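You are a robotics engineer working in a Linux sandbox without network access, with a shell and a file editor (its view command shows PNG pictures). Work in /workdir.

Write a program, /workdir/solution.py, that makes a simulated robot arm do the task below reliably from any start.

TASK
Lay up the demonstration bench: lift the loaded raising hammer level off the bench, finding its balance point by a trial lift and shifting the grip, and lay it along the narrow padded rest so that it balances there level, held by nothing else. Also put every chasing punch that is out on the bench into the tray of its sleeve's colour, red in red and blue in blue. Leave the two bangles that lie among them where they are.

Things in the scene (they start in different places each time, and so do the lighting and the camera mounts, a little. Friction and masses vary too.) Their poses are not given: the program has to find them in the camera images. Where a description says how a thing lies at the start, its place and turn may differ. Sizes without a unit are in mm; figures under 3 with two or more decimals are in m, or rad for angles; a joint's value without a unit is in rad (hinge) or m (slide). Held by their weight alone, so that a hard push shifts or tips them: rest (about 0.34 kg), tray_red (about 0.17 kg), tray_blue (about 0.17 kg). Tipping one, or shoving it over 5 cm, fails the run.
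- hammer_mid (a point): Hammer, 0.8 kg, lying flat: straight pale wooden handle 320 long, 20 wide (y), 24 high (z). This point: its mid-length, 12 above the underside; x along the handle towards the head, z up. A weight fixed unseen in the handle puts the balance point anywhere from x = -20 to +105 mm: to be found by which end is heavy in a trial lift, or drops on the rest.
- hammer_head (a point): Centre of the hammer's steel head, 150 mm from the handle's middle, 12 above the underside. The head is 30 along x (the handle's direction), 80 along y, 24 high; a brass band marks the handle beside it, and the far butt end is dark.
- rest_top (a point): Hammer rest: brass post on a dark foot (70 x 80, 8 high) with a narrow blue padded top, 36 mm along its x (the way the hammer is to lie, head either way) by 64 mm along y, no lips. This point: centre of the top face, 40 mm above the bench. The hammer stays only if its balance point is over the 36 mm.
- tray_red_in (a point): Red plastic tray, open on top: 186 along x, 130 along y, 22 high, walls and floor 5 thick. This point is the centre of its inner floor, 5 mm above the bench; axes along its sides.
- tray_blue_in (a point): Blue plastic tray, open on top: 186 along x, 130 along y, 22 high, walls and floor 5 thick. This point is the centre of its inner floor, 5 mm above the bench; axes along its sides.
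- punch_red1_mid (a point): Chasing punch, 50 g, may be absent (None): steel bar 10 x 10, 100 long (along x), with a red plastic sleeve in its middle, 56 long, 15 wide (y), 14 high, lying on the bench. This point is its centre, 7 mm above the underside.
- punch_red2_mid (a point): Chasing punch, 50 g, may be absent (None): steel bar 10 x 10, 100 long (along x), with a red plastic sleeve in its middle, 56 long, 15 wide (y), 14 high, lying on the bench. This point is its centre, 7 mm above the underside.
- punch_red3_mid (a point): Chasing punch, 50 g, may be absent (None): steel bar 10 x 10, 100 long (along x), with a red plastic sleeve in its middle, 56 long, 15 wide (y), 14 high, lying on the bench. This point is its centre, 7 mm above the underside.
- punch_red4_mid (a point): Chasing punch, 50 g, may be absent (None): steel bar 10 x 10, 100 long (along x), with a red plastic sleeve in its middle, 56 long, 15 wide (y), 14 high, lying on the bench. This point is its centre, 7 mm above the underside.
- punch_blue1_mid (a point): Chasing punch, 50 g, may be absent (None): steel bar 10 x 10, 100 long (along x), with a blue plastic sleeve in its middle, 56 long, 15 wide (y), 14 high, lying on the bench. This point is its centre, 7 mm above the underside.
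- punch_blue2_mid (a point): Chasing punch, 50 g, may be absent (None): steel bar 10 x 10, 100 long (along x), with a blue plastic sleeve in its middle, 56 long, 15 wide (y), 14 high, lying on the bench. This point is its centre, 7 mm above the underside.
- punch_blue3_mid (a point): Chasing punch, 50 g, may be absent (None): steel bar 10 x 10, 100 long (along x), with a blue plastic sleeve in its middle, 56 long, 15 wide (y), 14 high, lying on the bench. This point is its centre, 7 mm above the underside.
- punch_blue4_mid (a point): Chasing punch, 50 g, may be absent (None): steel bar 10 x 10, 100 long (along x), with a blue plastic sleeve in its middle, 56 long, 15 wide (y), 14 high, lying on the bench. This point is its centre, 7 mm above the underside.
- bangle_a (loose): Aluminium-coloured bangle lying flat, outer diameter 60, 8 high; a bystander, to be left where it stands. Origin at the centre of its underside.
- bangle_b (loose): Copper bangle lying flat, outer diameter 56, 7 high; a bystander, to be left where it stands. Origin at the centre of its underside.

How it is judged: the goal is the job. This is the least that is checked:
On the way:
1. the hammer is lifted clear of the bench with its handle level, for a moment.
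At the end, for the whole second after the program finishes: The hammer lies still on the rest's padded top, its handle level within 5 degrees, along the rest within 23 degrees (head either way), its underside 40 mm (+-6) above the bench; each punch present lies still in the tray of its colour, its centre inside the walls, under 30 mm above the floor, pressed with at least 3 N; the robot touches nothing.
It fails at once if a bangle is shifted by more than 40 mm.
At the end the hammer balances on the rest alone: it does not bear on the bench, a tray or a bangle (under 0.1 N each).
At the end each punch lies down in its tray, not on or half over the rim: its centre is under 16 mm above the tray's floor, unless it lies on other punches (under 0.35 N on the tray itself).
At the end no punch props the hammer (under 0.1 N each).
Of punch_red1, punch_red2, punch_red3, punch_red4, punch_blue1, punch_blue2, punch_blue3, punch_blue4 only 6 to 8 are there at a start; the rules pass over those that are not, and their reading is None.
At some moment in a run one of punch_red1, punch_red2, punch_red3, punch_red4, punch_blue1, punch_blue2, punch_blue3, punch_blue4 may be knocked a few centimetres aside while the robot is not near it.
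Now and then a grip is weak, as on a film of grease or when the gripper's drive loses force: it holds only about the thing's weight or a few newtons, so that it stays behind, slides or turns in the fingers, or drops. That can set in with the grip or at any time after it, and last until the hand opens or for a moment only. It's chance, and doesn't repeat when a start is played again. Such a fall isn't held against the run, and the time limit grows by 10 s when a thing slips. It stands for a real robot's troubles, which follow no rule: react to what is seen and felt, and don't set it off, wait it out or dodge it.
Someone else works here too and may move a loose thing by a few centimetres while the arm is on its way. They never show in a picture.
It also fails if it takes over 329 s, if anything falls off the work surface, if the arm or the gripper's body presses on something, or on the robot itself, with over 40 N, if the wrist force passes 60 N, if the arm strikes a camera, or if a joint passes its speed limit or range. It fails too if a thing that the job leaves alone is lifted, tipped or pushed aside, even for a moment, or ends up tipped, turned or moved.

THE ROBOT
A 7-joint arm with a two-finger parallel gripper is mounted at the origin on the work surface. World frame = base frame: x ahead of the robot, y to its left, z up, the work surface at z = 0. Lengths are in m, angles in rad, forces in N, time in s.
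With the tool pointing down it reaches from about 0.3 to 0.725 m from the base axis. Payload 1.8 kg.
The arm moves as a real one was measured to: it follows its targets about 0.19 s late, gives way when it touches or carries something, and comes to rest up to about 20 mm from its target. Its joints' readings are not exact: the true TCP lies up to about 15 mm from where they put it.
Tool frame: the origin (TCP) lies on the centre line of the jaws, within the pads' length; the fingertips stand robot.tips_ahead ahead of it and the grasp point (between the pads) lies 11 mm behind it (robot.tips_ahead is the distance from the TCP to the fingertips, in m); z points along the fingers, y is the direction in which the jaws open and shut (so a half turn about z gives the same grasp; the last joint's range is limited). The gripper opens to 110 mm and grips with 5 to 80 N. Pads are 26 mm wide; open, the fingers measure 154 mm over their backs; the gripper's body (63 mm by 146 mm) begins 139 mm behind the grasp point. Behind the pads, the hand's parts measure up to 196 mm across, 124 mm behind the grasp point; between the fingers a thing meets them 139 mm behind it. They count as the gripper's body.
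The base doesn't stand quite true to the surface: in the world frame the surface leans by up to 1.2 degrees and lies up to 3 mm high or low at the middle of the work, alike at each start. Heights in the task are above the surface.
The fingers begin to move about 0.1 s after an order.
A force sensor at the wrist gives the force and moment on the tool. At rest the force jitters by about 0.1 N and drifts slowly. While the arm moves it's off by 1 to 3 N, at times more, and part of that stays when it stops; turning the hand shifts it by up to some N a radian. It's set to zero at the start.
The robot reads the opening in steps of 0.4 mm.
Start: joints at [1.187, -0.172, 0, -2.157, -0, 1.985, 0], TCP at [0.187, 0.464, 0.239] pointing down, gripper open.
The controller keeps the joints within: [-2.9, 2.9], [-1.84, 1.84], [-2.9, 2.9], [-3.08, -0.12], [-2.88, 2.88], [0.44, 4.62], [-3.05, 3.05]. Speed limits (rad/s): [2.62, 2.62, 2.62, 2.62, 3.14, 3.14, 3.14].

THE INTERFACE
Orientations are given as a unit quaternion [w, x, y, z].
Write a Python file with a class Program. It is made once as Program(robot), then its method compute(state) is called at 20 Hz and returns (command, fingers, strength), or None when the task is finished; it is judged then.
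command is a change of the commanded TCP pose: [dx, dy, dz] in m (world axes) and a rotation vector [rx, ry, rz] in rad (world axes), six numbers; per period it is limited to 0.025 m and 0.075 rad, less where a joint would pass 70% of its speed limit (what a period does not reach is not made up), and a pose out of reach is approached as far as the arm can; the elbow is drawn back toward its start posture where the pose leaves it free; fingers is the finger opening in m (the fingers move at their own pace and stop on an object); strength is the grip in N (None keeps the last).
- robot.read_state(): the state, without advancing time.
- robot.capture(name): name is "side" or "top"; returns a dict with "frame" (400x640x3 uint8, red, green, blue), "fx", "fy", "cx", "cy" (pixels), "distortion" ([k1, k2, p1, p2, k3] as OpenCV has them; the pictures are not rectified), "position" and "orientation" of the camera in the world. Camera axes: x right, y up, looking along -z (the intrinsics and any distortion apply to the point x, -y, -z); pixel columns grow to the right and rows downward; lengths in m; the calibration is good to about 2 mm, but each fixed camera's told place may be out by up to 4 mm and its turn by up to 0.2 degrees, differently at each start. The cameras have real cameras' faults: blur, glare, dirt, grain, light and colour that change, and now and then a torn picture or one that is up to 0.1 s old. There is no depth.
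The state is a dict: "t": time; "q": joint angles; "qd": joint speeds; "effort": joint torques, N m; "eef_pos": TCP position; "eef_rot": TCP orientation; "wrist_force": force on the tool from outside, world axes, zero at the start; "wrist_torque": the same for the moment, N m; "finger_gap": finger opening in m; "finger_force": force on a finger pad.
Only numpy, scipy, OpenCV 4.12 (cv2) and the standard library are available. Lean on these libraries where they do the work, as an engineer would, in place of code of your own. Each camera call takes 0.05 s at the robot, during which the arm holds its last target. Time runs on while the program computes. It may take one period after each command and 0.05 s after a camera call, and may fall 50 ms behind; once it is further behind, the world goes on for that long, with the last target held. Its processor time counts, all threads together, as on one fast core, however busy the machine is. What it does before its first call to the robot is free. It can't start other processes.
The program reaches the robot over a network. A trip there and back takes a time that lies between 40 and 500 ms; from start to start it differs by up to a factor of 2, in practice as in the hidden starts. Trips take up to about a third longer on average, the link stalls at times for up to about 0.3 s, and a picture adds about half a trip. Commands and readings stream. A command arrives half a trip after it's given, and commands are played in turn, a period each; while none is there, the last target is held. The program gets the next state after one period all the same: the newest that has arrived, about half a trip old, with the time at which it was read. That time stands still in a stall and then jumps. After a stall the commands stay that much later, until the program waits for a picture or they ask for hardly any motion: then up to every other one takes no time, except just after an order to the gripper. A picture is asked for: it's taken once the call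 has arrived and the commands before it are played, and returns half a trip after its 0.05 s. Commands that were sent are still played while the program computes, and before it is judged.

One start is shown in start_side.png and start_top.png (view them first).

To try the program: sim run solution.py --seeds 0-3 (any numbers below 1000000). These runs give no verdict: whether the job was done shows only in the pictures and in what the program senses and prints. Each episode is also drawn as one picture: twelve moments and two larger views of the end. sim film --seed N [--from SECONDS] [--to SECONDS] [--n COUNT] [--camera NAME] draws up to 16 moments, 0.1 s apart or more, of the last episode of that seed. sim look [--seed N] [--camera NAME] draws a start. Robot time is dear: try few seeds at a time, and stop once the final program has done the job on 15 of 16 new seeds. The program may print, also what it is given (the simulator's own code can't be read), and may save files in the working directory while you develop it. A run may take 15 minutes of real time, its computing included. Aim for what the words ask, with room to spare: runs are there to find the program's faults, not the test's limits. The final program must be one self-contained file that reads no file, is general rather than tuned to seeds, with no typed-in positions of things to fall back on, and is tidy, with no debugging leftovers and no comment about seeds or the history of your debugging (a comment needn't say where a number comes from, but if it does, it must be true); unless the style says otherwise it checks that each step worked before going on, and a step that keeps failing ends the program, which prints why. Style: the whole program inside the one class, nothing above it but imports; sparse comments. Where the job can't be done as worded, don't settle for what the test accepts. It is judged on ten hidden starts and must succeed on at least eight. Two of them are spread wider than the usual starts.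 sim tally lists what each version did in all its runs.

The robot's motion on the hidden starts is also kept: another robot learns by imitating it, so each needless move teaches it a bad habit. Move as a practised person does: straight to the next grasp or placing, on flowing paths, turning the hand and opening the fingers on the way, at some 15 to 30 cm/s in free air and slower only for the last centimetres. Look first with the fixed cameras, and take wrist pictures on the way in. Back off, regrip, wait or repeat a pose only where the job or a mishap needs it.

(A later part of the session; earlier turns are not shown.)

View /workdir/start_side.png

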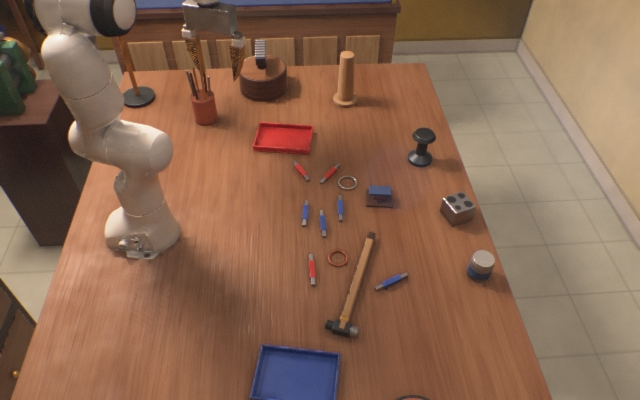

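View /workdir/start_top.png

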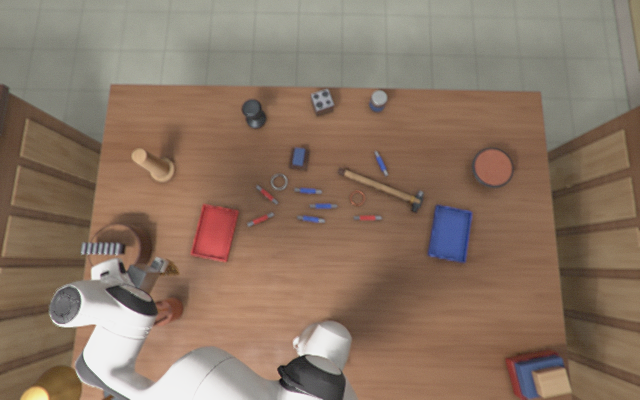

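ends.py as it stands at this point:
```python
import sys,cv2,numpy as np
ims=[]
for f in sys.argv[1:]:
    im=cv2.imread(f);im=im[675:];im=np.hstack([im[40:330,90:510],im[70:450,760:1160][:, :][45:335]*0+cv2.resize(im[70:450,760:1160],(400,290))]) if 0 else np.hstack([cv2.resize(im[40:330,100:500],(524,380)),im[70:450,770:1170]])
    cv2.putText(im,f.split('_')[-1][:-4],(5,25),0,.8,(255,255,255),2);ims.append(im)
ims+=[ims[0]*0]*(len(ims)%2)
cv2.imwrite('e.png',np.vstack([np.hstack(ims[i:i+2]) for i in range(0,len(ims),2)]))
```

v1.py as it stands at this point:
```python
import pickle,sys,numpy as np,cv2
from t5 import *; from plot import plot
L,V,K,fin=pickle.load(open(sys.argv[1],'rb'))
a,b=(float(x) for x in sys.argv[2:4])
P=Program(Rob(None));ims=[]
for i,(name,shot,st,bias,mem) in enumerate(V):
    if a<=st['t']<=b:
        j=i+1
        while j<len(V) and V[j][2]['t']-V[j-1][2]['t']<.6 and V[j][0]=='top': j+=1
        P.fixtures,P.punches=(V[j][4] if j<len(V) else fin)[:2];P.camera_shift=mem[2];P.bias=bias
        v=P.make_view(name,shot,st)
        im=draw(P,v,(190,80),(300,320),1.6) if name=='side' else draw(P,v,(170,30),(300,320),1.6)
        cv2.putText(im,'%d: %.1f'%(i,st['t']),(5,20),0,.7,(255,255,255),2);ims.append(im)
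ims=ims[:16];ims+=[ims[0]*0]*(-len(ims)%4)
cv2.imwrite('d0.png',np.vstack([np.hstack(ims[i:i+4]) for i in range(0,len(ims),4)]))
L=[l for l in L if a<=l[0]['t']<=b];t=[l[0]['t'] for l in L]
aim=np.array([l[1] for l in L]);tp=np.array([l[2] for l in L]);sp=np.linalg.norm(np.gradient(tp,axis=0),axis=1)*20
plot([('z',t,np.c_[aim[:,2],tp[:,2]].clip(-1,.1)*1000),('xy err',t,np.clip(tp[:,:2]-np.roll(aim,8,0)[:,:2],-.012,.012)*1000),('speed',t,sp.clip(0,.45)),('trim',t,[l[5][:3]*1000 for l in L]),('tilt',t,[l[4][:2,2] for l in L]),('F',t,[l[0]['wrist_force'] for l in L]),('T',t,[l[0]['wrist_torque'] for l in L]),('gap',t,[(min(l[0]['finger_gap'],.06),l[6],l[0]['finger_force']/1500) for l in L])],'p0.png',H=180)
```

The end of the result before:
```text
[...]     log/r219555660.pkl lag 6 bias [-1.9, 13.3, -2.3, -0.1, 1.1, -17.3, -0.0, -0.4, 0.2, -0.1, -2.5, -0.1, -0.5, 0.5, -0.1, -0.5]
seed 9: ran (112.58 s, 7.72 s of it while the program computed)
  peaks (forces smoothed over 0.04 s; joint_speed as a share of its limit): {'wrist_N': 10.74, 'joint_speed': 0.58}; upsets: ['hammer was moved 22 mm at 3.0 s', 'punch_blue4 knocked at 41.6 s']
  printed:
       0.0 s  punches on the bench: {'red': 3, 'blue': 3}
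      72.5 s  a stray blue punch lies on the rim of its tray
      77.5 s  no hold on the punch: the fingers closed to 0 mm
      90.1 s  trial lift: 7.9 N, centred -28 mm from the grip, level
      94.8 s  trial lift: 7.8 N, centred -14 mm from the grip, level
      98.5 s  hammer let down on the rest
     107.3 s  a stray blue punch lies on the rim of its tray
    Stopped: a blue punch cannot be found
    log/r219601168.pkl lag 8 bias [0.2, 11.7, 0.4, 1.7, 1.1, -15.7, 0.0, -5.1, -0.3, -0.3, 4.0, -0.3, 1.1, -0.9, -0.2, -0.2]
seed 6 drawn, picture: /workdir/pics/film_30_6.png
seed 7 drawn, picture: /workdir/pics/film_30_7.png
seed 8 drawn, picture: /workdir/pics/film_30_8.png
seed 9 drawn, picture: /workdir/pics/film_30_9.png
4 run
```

```bash
cd /workdir; python3 ends.py pics/film_30_*; python3 v1.py log/r219562215.pkl 24 56; cp d0.png d1.png;  python3 v1.py log/r219601168.pkl 36 80
```

View /workdir/e.png

View /workdir/d1.png

View /workdir/d0.png

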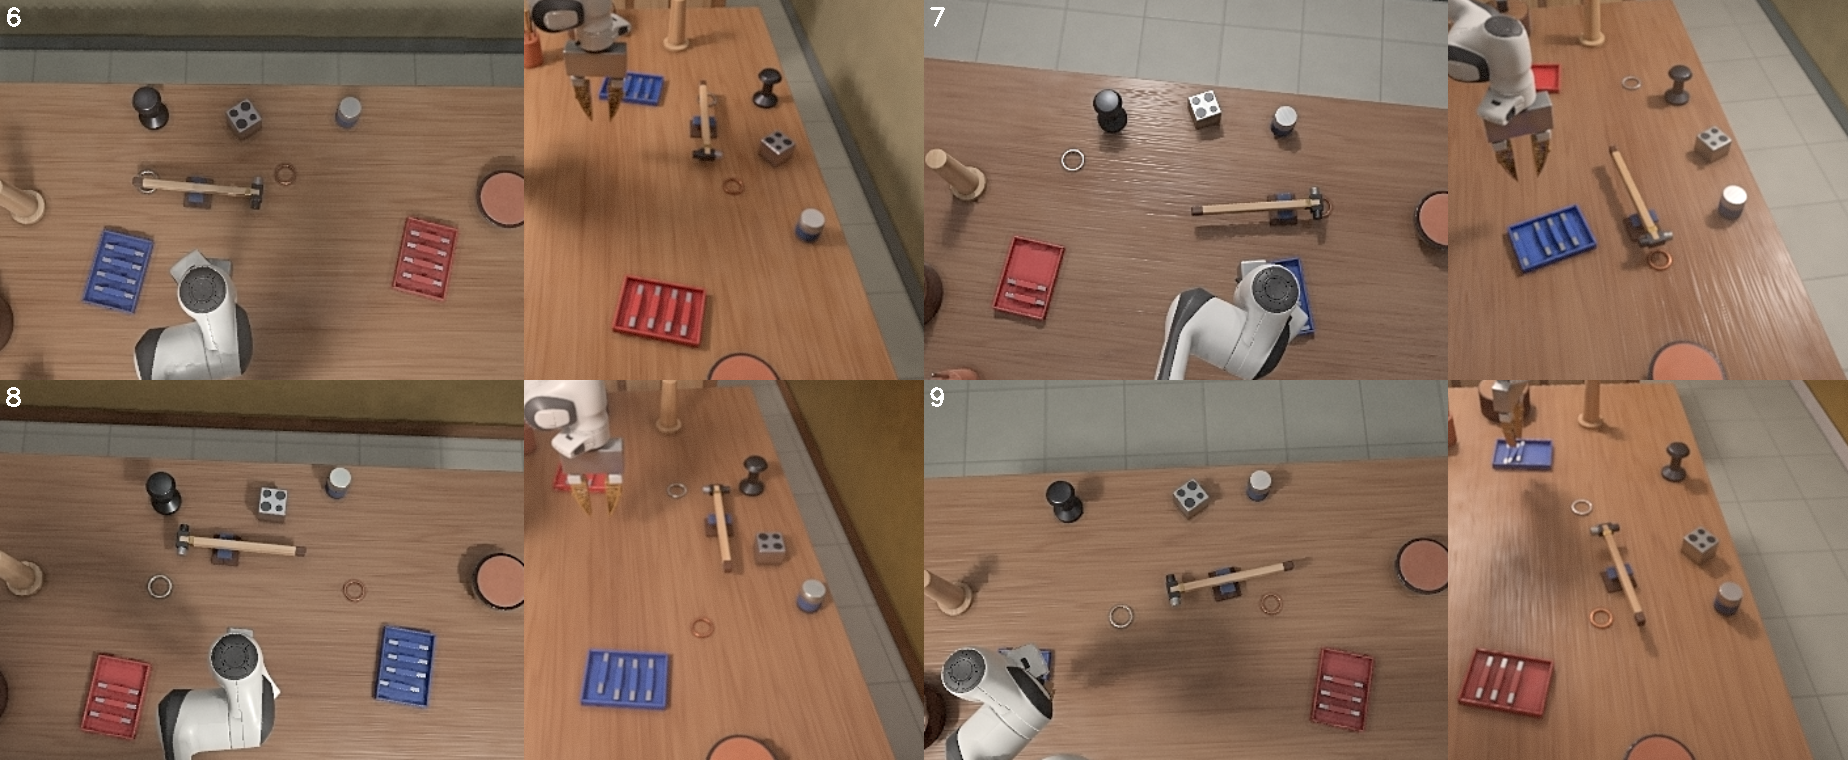

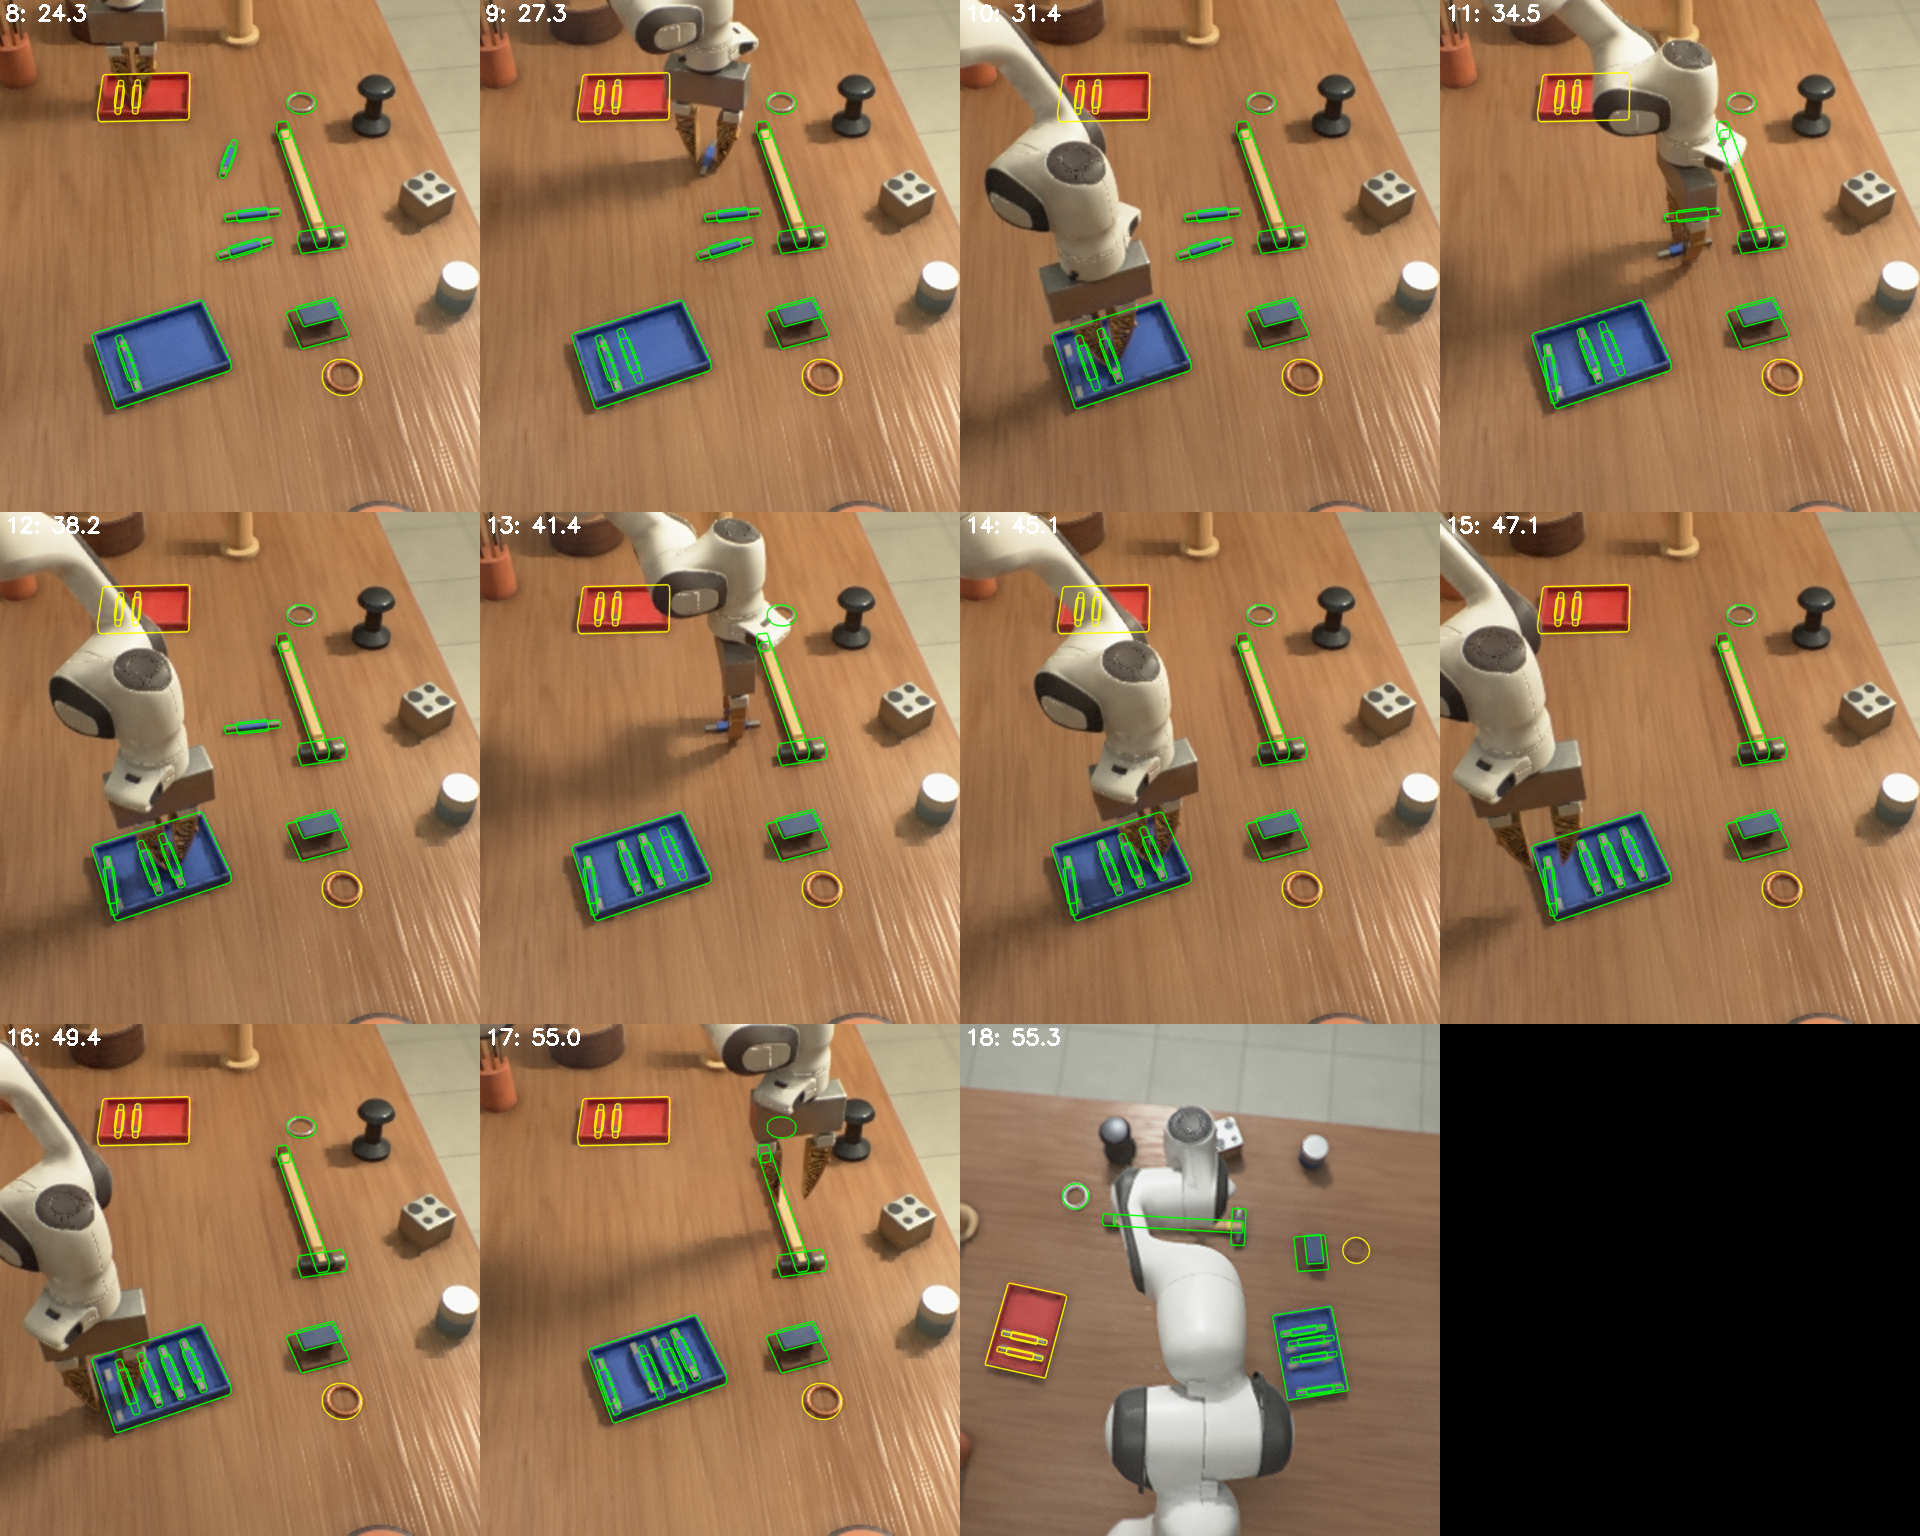

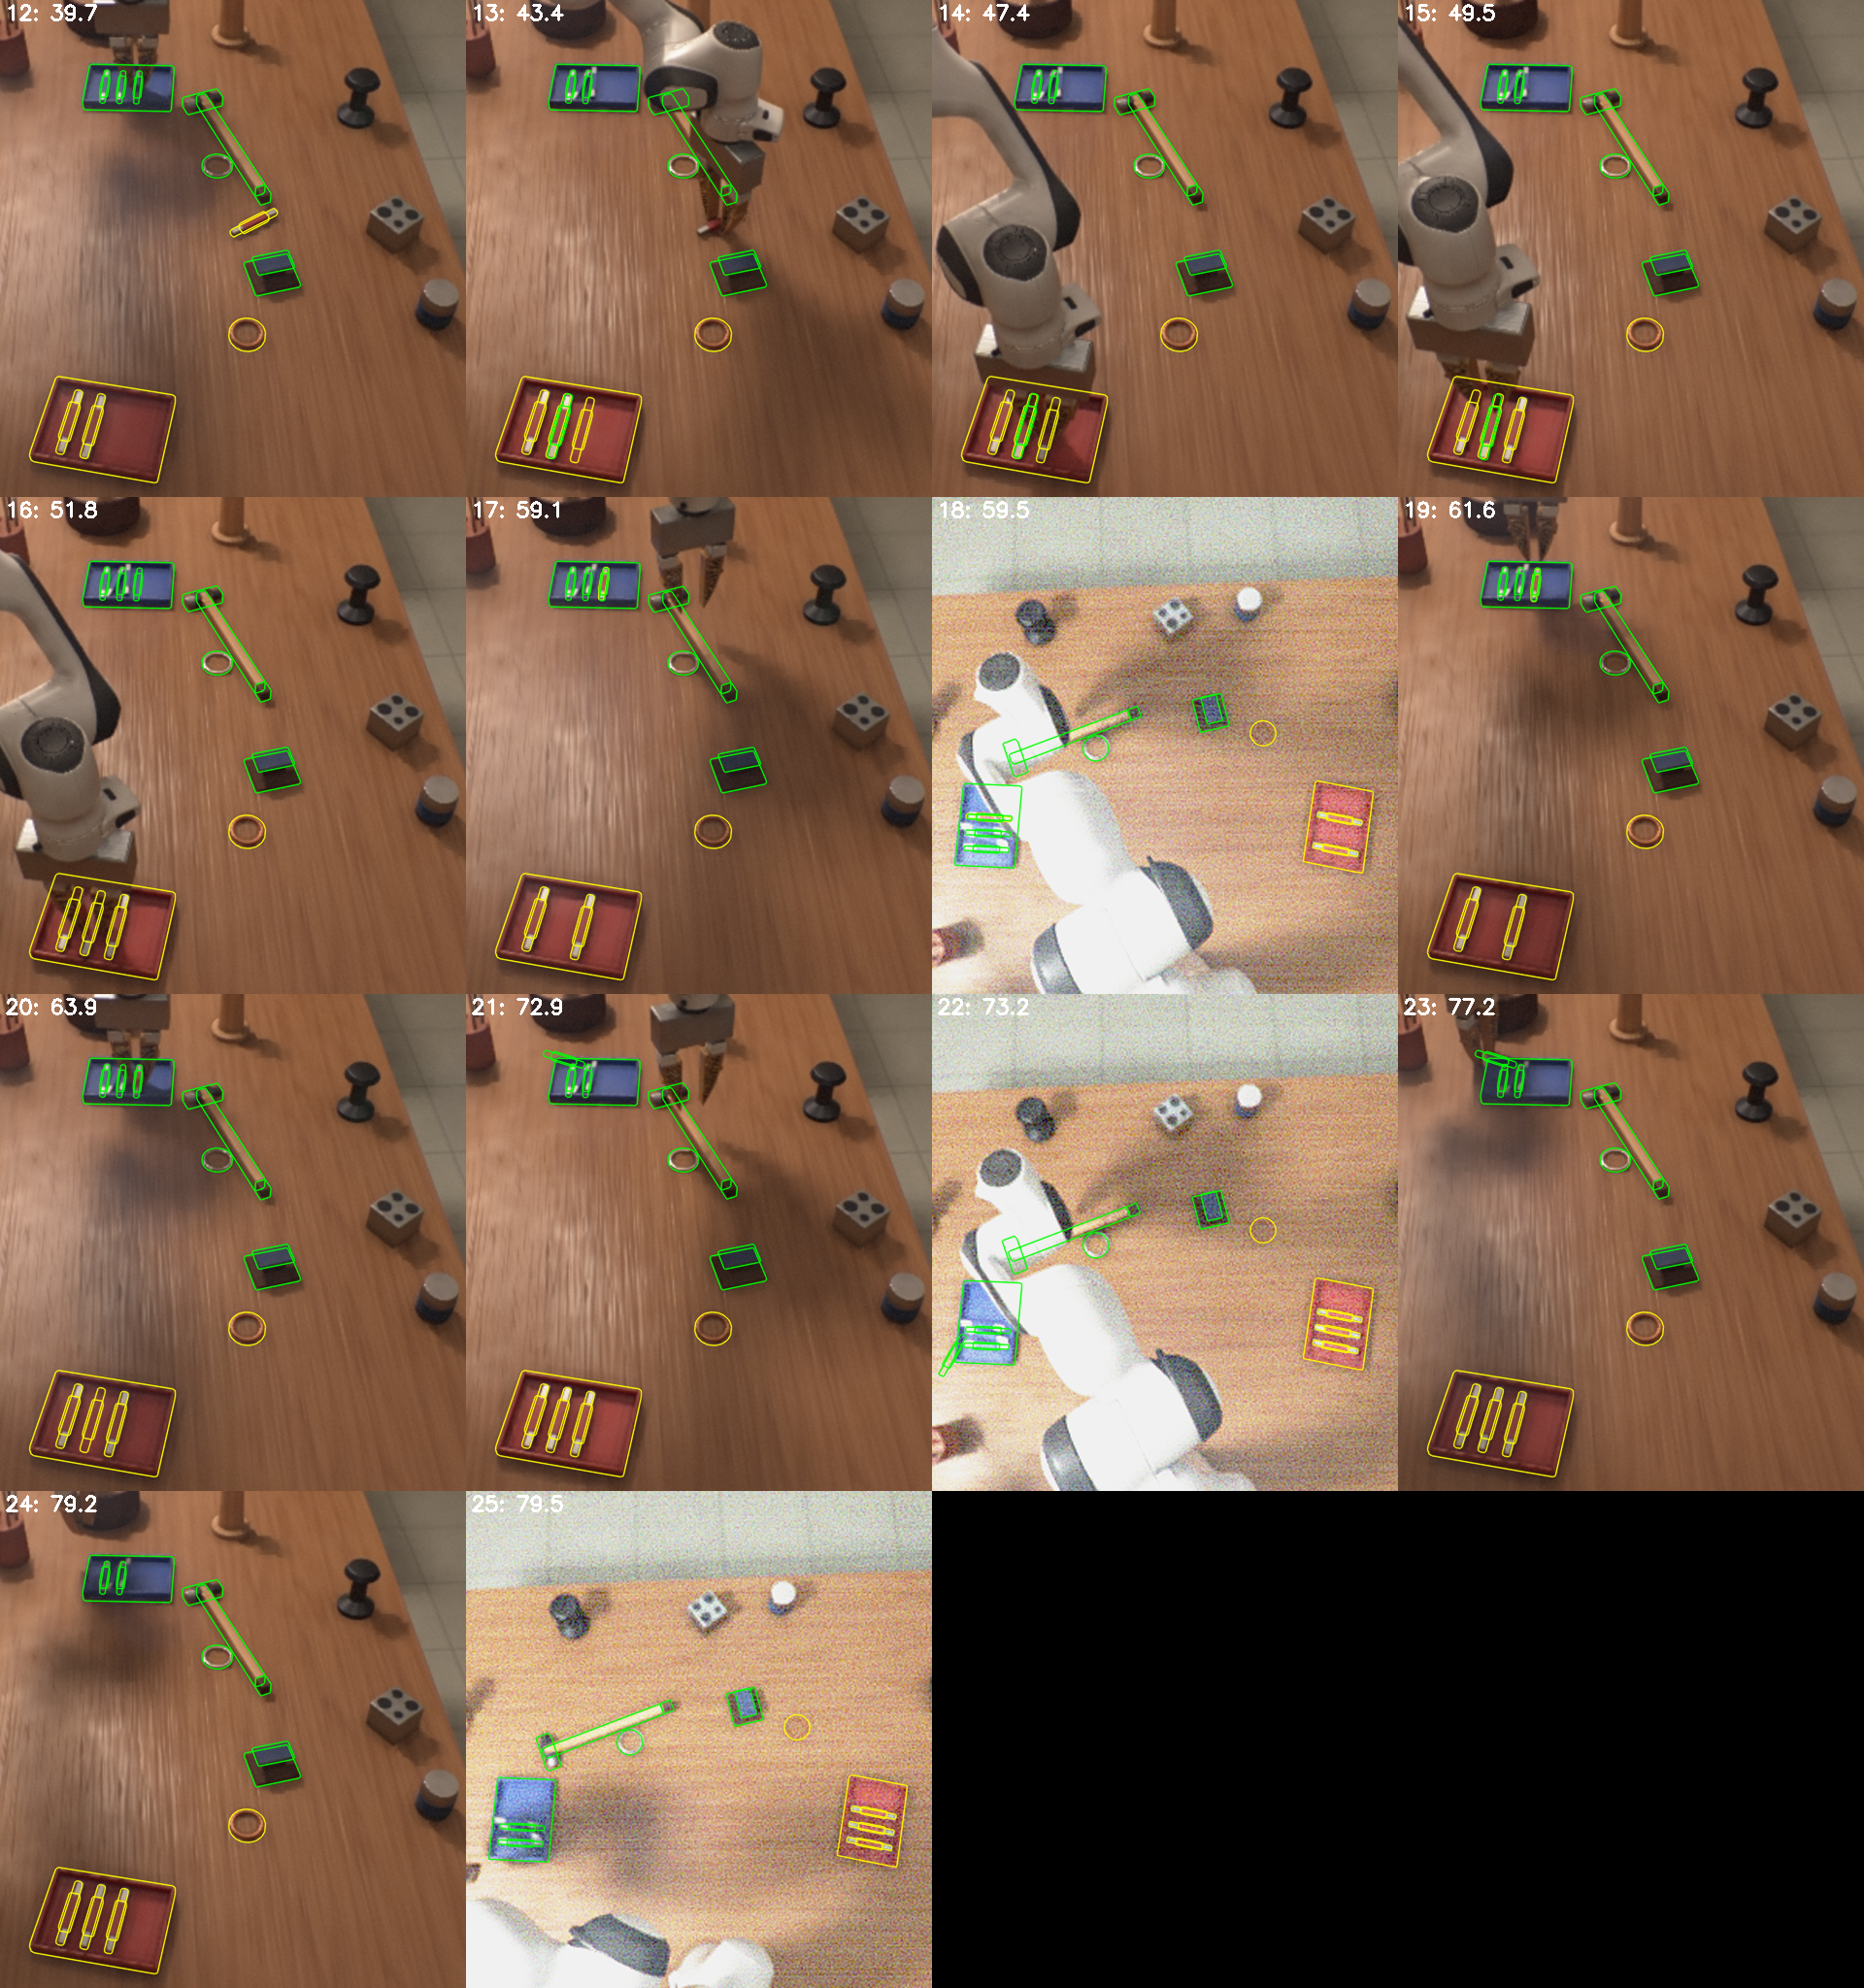

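```bash
cd /workdir; python3 v1.py log/r219589527.pkl 47 87; sed -n '/def update_punches/,/# ----.*shapes/p' solution.py
```

View /workdir/p0.png

```text
    def update_punches(self, views):
        """Punches that are seen replace those remembered; those that cannot be seen now are kept."""
        self.looks += 1
        found = sorted((p for view in views for p in self.find_punches(view)), key=lambda p: -p.score)
        seen = []
        for punch in found:
            if punch.score > 0.18 and not self.overlaps(punch, seen) and not self.is_clutter(punch):
                punch.sightings = sum(self.overlaps(punch, [other]) for other in found)
                seen.append(punch)
        kept, fresh = [], []
        for punch in seen:
            if not self.twin(punch, 0.003) and self.refine(punch, views, 0.005, 0.1).fit * punch.score ** 0.3 < 1.2:
                continue
            for old in self.twin(punch, 0.005):
                old.sightings, old.seen = old.sightings + punch.sightings, self.looks
                kept.append(old)
            if not self.twin(punch, 0.005):
                fresh.append(punch)
        unseen = [p for p in self.punches if not any(p is k for k in kept)]
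        gone = [p for p in unseen if self.evident(p, views) is False]
        for punch in fresh:
            punch.lift = 0.005 * any(self.inside(punch, self.fixtures[c], 0.003).any() for c in self.COLOURS)
            suspects = [p for p in unseen if p.colour == punch.colour and np.linalg.norm(p.xy - punch.xy) < 0.15
                        and (any(p is g for g in gone) or self.overlaps(p, [punch]) or self.evident(p, views) is None)]
            if suspects and punch.colour not in self.missing():
                old = min(suspects, key=lambda p: np.linalg.norm(p.xy - punch.xy) - 0.1 * any(p is g for g in gone))
                unseen = [p for p in unseen if p is not old]
                self.note(f"a {old.colour} punch has moved by {1000 * np.linalg.norm(old.xy - punch.xy):.0f} mm")
                vars(old).update(vars(punch), tries=old.tries, sightings=punch.sightings + any(old is g for g in gone))
                punch = old
            kept.append(punch)
        doubted = [p for p in unseen if p.home and any(p is g for g in gone)]
        kept += [p for p in unseen if not any(p is g for g in gone)]
        self.punches = []
        for colour in self.COLOURS:
            self.punches += sorted((p for p in kept if p.colour == colour), key=lambda p: (not p.home, -p.sightings, -p.score))[:4]
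            sure = [p for p in self.punches if p.colour == colour and (p.home or p.sightings > 1)]
            self.total[colour] = max(self.total[colour], len(sure))
        for colour in self.missing():
            self.search_tray(colour, views)
        for punch in doubted:
            if len(views) == 1 and punch.colour in self.missing():
                self.punches.append(punch)

    def twin(self, punch, tolerance):
        """The remembered punch that lies as this one does, as a list of one or none."""
        return [p for p in self.punches if p.colour == punch.colour and abs(self.wrap(p.yaw - punch.yaw)) < 0.15
                and (np.abs(self.local(p, punch.xy)) < (2 * tolerance, tolerance)).all()][:1]

    def evident(self, punch, views):
        """Whether a punch still shows where it is remembered; None if that cannot be told."""
        scores = {}
        for view in views:
            if self.visible(view, punch) > 0.97:
                own = self.inside(punch, self.fixtures[punch.colour], 0.016)[6]
                score = self.tray_scorer(view, punch.colour) if own else partial(self.punch_score, view, punch.colour)
                shifts = np.arange(-9, 10, 3) if own else (-3, 0, 3)
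                centre = self.as_seen(view, np.r_[punch.xy, 0][None], 1.4 * punch.lift)
                scores[view.name] = self.scan(score, centre, shifts, shifts, np.degrees(punch.yaw) + np.array([-6, 0, 6]))[0][1]
        if not scores:
            return None
        return bool(max(scores.values()) > 0.09)

    def new_steel(self, view, colour):
        """A map of what is greyer in and round a tray than when it was empty."""
        grey, tray, then = self.maps(view)["grey"], self.fixtures[colour], self.empty[1][colour]
        turn = self.turned(np.eye(2), self.wrap(tray.yaw - then.yaw)).T
        shift = (tray.xy - self.AREA[0] - turn @ (then.xy - self.AREA[0])) / self.CELL
        before = cv2.warpAffine(self.empty[0][view.name], np.c_[turn, shift], grey.shape[::-1], borderMode=cv2.BORDER_REPLICATE)
        return (grey - before) * (1 - self.maps(view)["hidden"])

    def tray_scorer(self, view, colour):
        """Scores poses of a punch in its own tray, where only its steel ends stand out."""
        chart = self.new_steel(view, colour)

        def score(poses):
            ends = np.minimum(*[self.probe(chart, poses, (35 * side, 44 * side), (-1.5, 1.5)) for side in (-1, 1)])
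            return ends - np.max([self.probe(chart, poses, [x], [0]) for x in (-16, 0, 16)], 0)

        return score

    def search_tray(self, colour, views):
        """Looks for a stray punch in or on its own tray."""
        tray, found = self.fixtures[colour], []
        for view in views:
            ends = [xy for xy in self.peaks(view, self.new_steel(view, colour), 0.005, 100, 0.03)
                    if (np.abs(self.local(tray, xy)) < (0.11, 0.085)).all()][:12]
            for pose, value in self.scan(self.tray_scorer(view, colour), ends, (-42, -36, 36, 42), (-2, 2), np.arange(0, 180, 4)):
                punch = self.thing("punch", self.as_seen(view, pose[None], -0.003)[0], colour, value)
                punch.lift = 0.005
                if value > 0.13 and self.visible(view, punch) > 0.9 and self.inside(punch, tray, 0.016)[6]:
                    found.append(self.refine(punch, views, 0.005, 0.08))
        for punch in sorted(found, key=lambda p: -p.score * (p.fit - 1)):
            ends = self.spine(punch)[[1, -2]]
            shared = sum(any(self.distance(end[None], self.spine(p)[[1, -2]]) < 0.012 for p in self.punches) for end in ends)
            if colour in self.missing() and shared < 2 and punch.fit > 1.3 + 0.4 * shared and not self.overlaps(punch, self.punches):
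                punch.home, punch.sightings = bool(self.inside(punch, tray, 0.001).all()), 2
                self.note(f"a stray {colour} punch lies {'in' if punch.home else 'on the rim of'} its tray")
                self.punches.append(punch)

    def inside(self, punch, tray, margin):
        return (np.abs(self.local(tray, self.spine(punch))) < np.array([0.088, 0.06]) + margin).all(1)

    def overlaps(self, punch, others):
        return any(self.distance(self.spine(punch)[3:-3], self.spine(other)[3:-3]) < 0.011 for other in others)

    def is_clutter(self, punch):
        """Whether a supposed punch is part of the hammer, the rest, a bangle or its tray's wall."""
        hammer, spine = self.fixtures["hammer"], self.spine(punch)
        u, v = self.local(hammer, spine).T
        on_hammer = (np.abs(u) < 0.17) & (np.abs(v) < 0.018 + hammer.lift / 2) | (np.abs(u - 0.15) < 0.025 + hammer.lift) & (np.abs(v) < 0.055)
        near = [np.linalg.norm(t.xy - punch.xy) < 0.036 for t in self.fixtures.values() if t.kind in ("rest", "bangle")]
        in_own_tray = self.inside(punch, self.fixtures[punch.colour], 0.016)[6]
        return on_hammer.mean() > 0.6 or in_own_tray or any(near) and punch.score < 0.4 or np.linalg.norm(punch.xy) > 0.78

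    # ---------------------------------------------------------------- shapes
```

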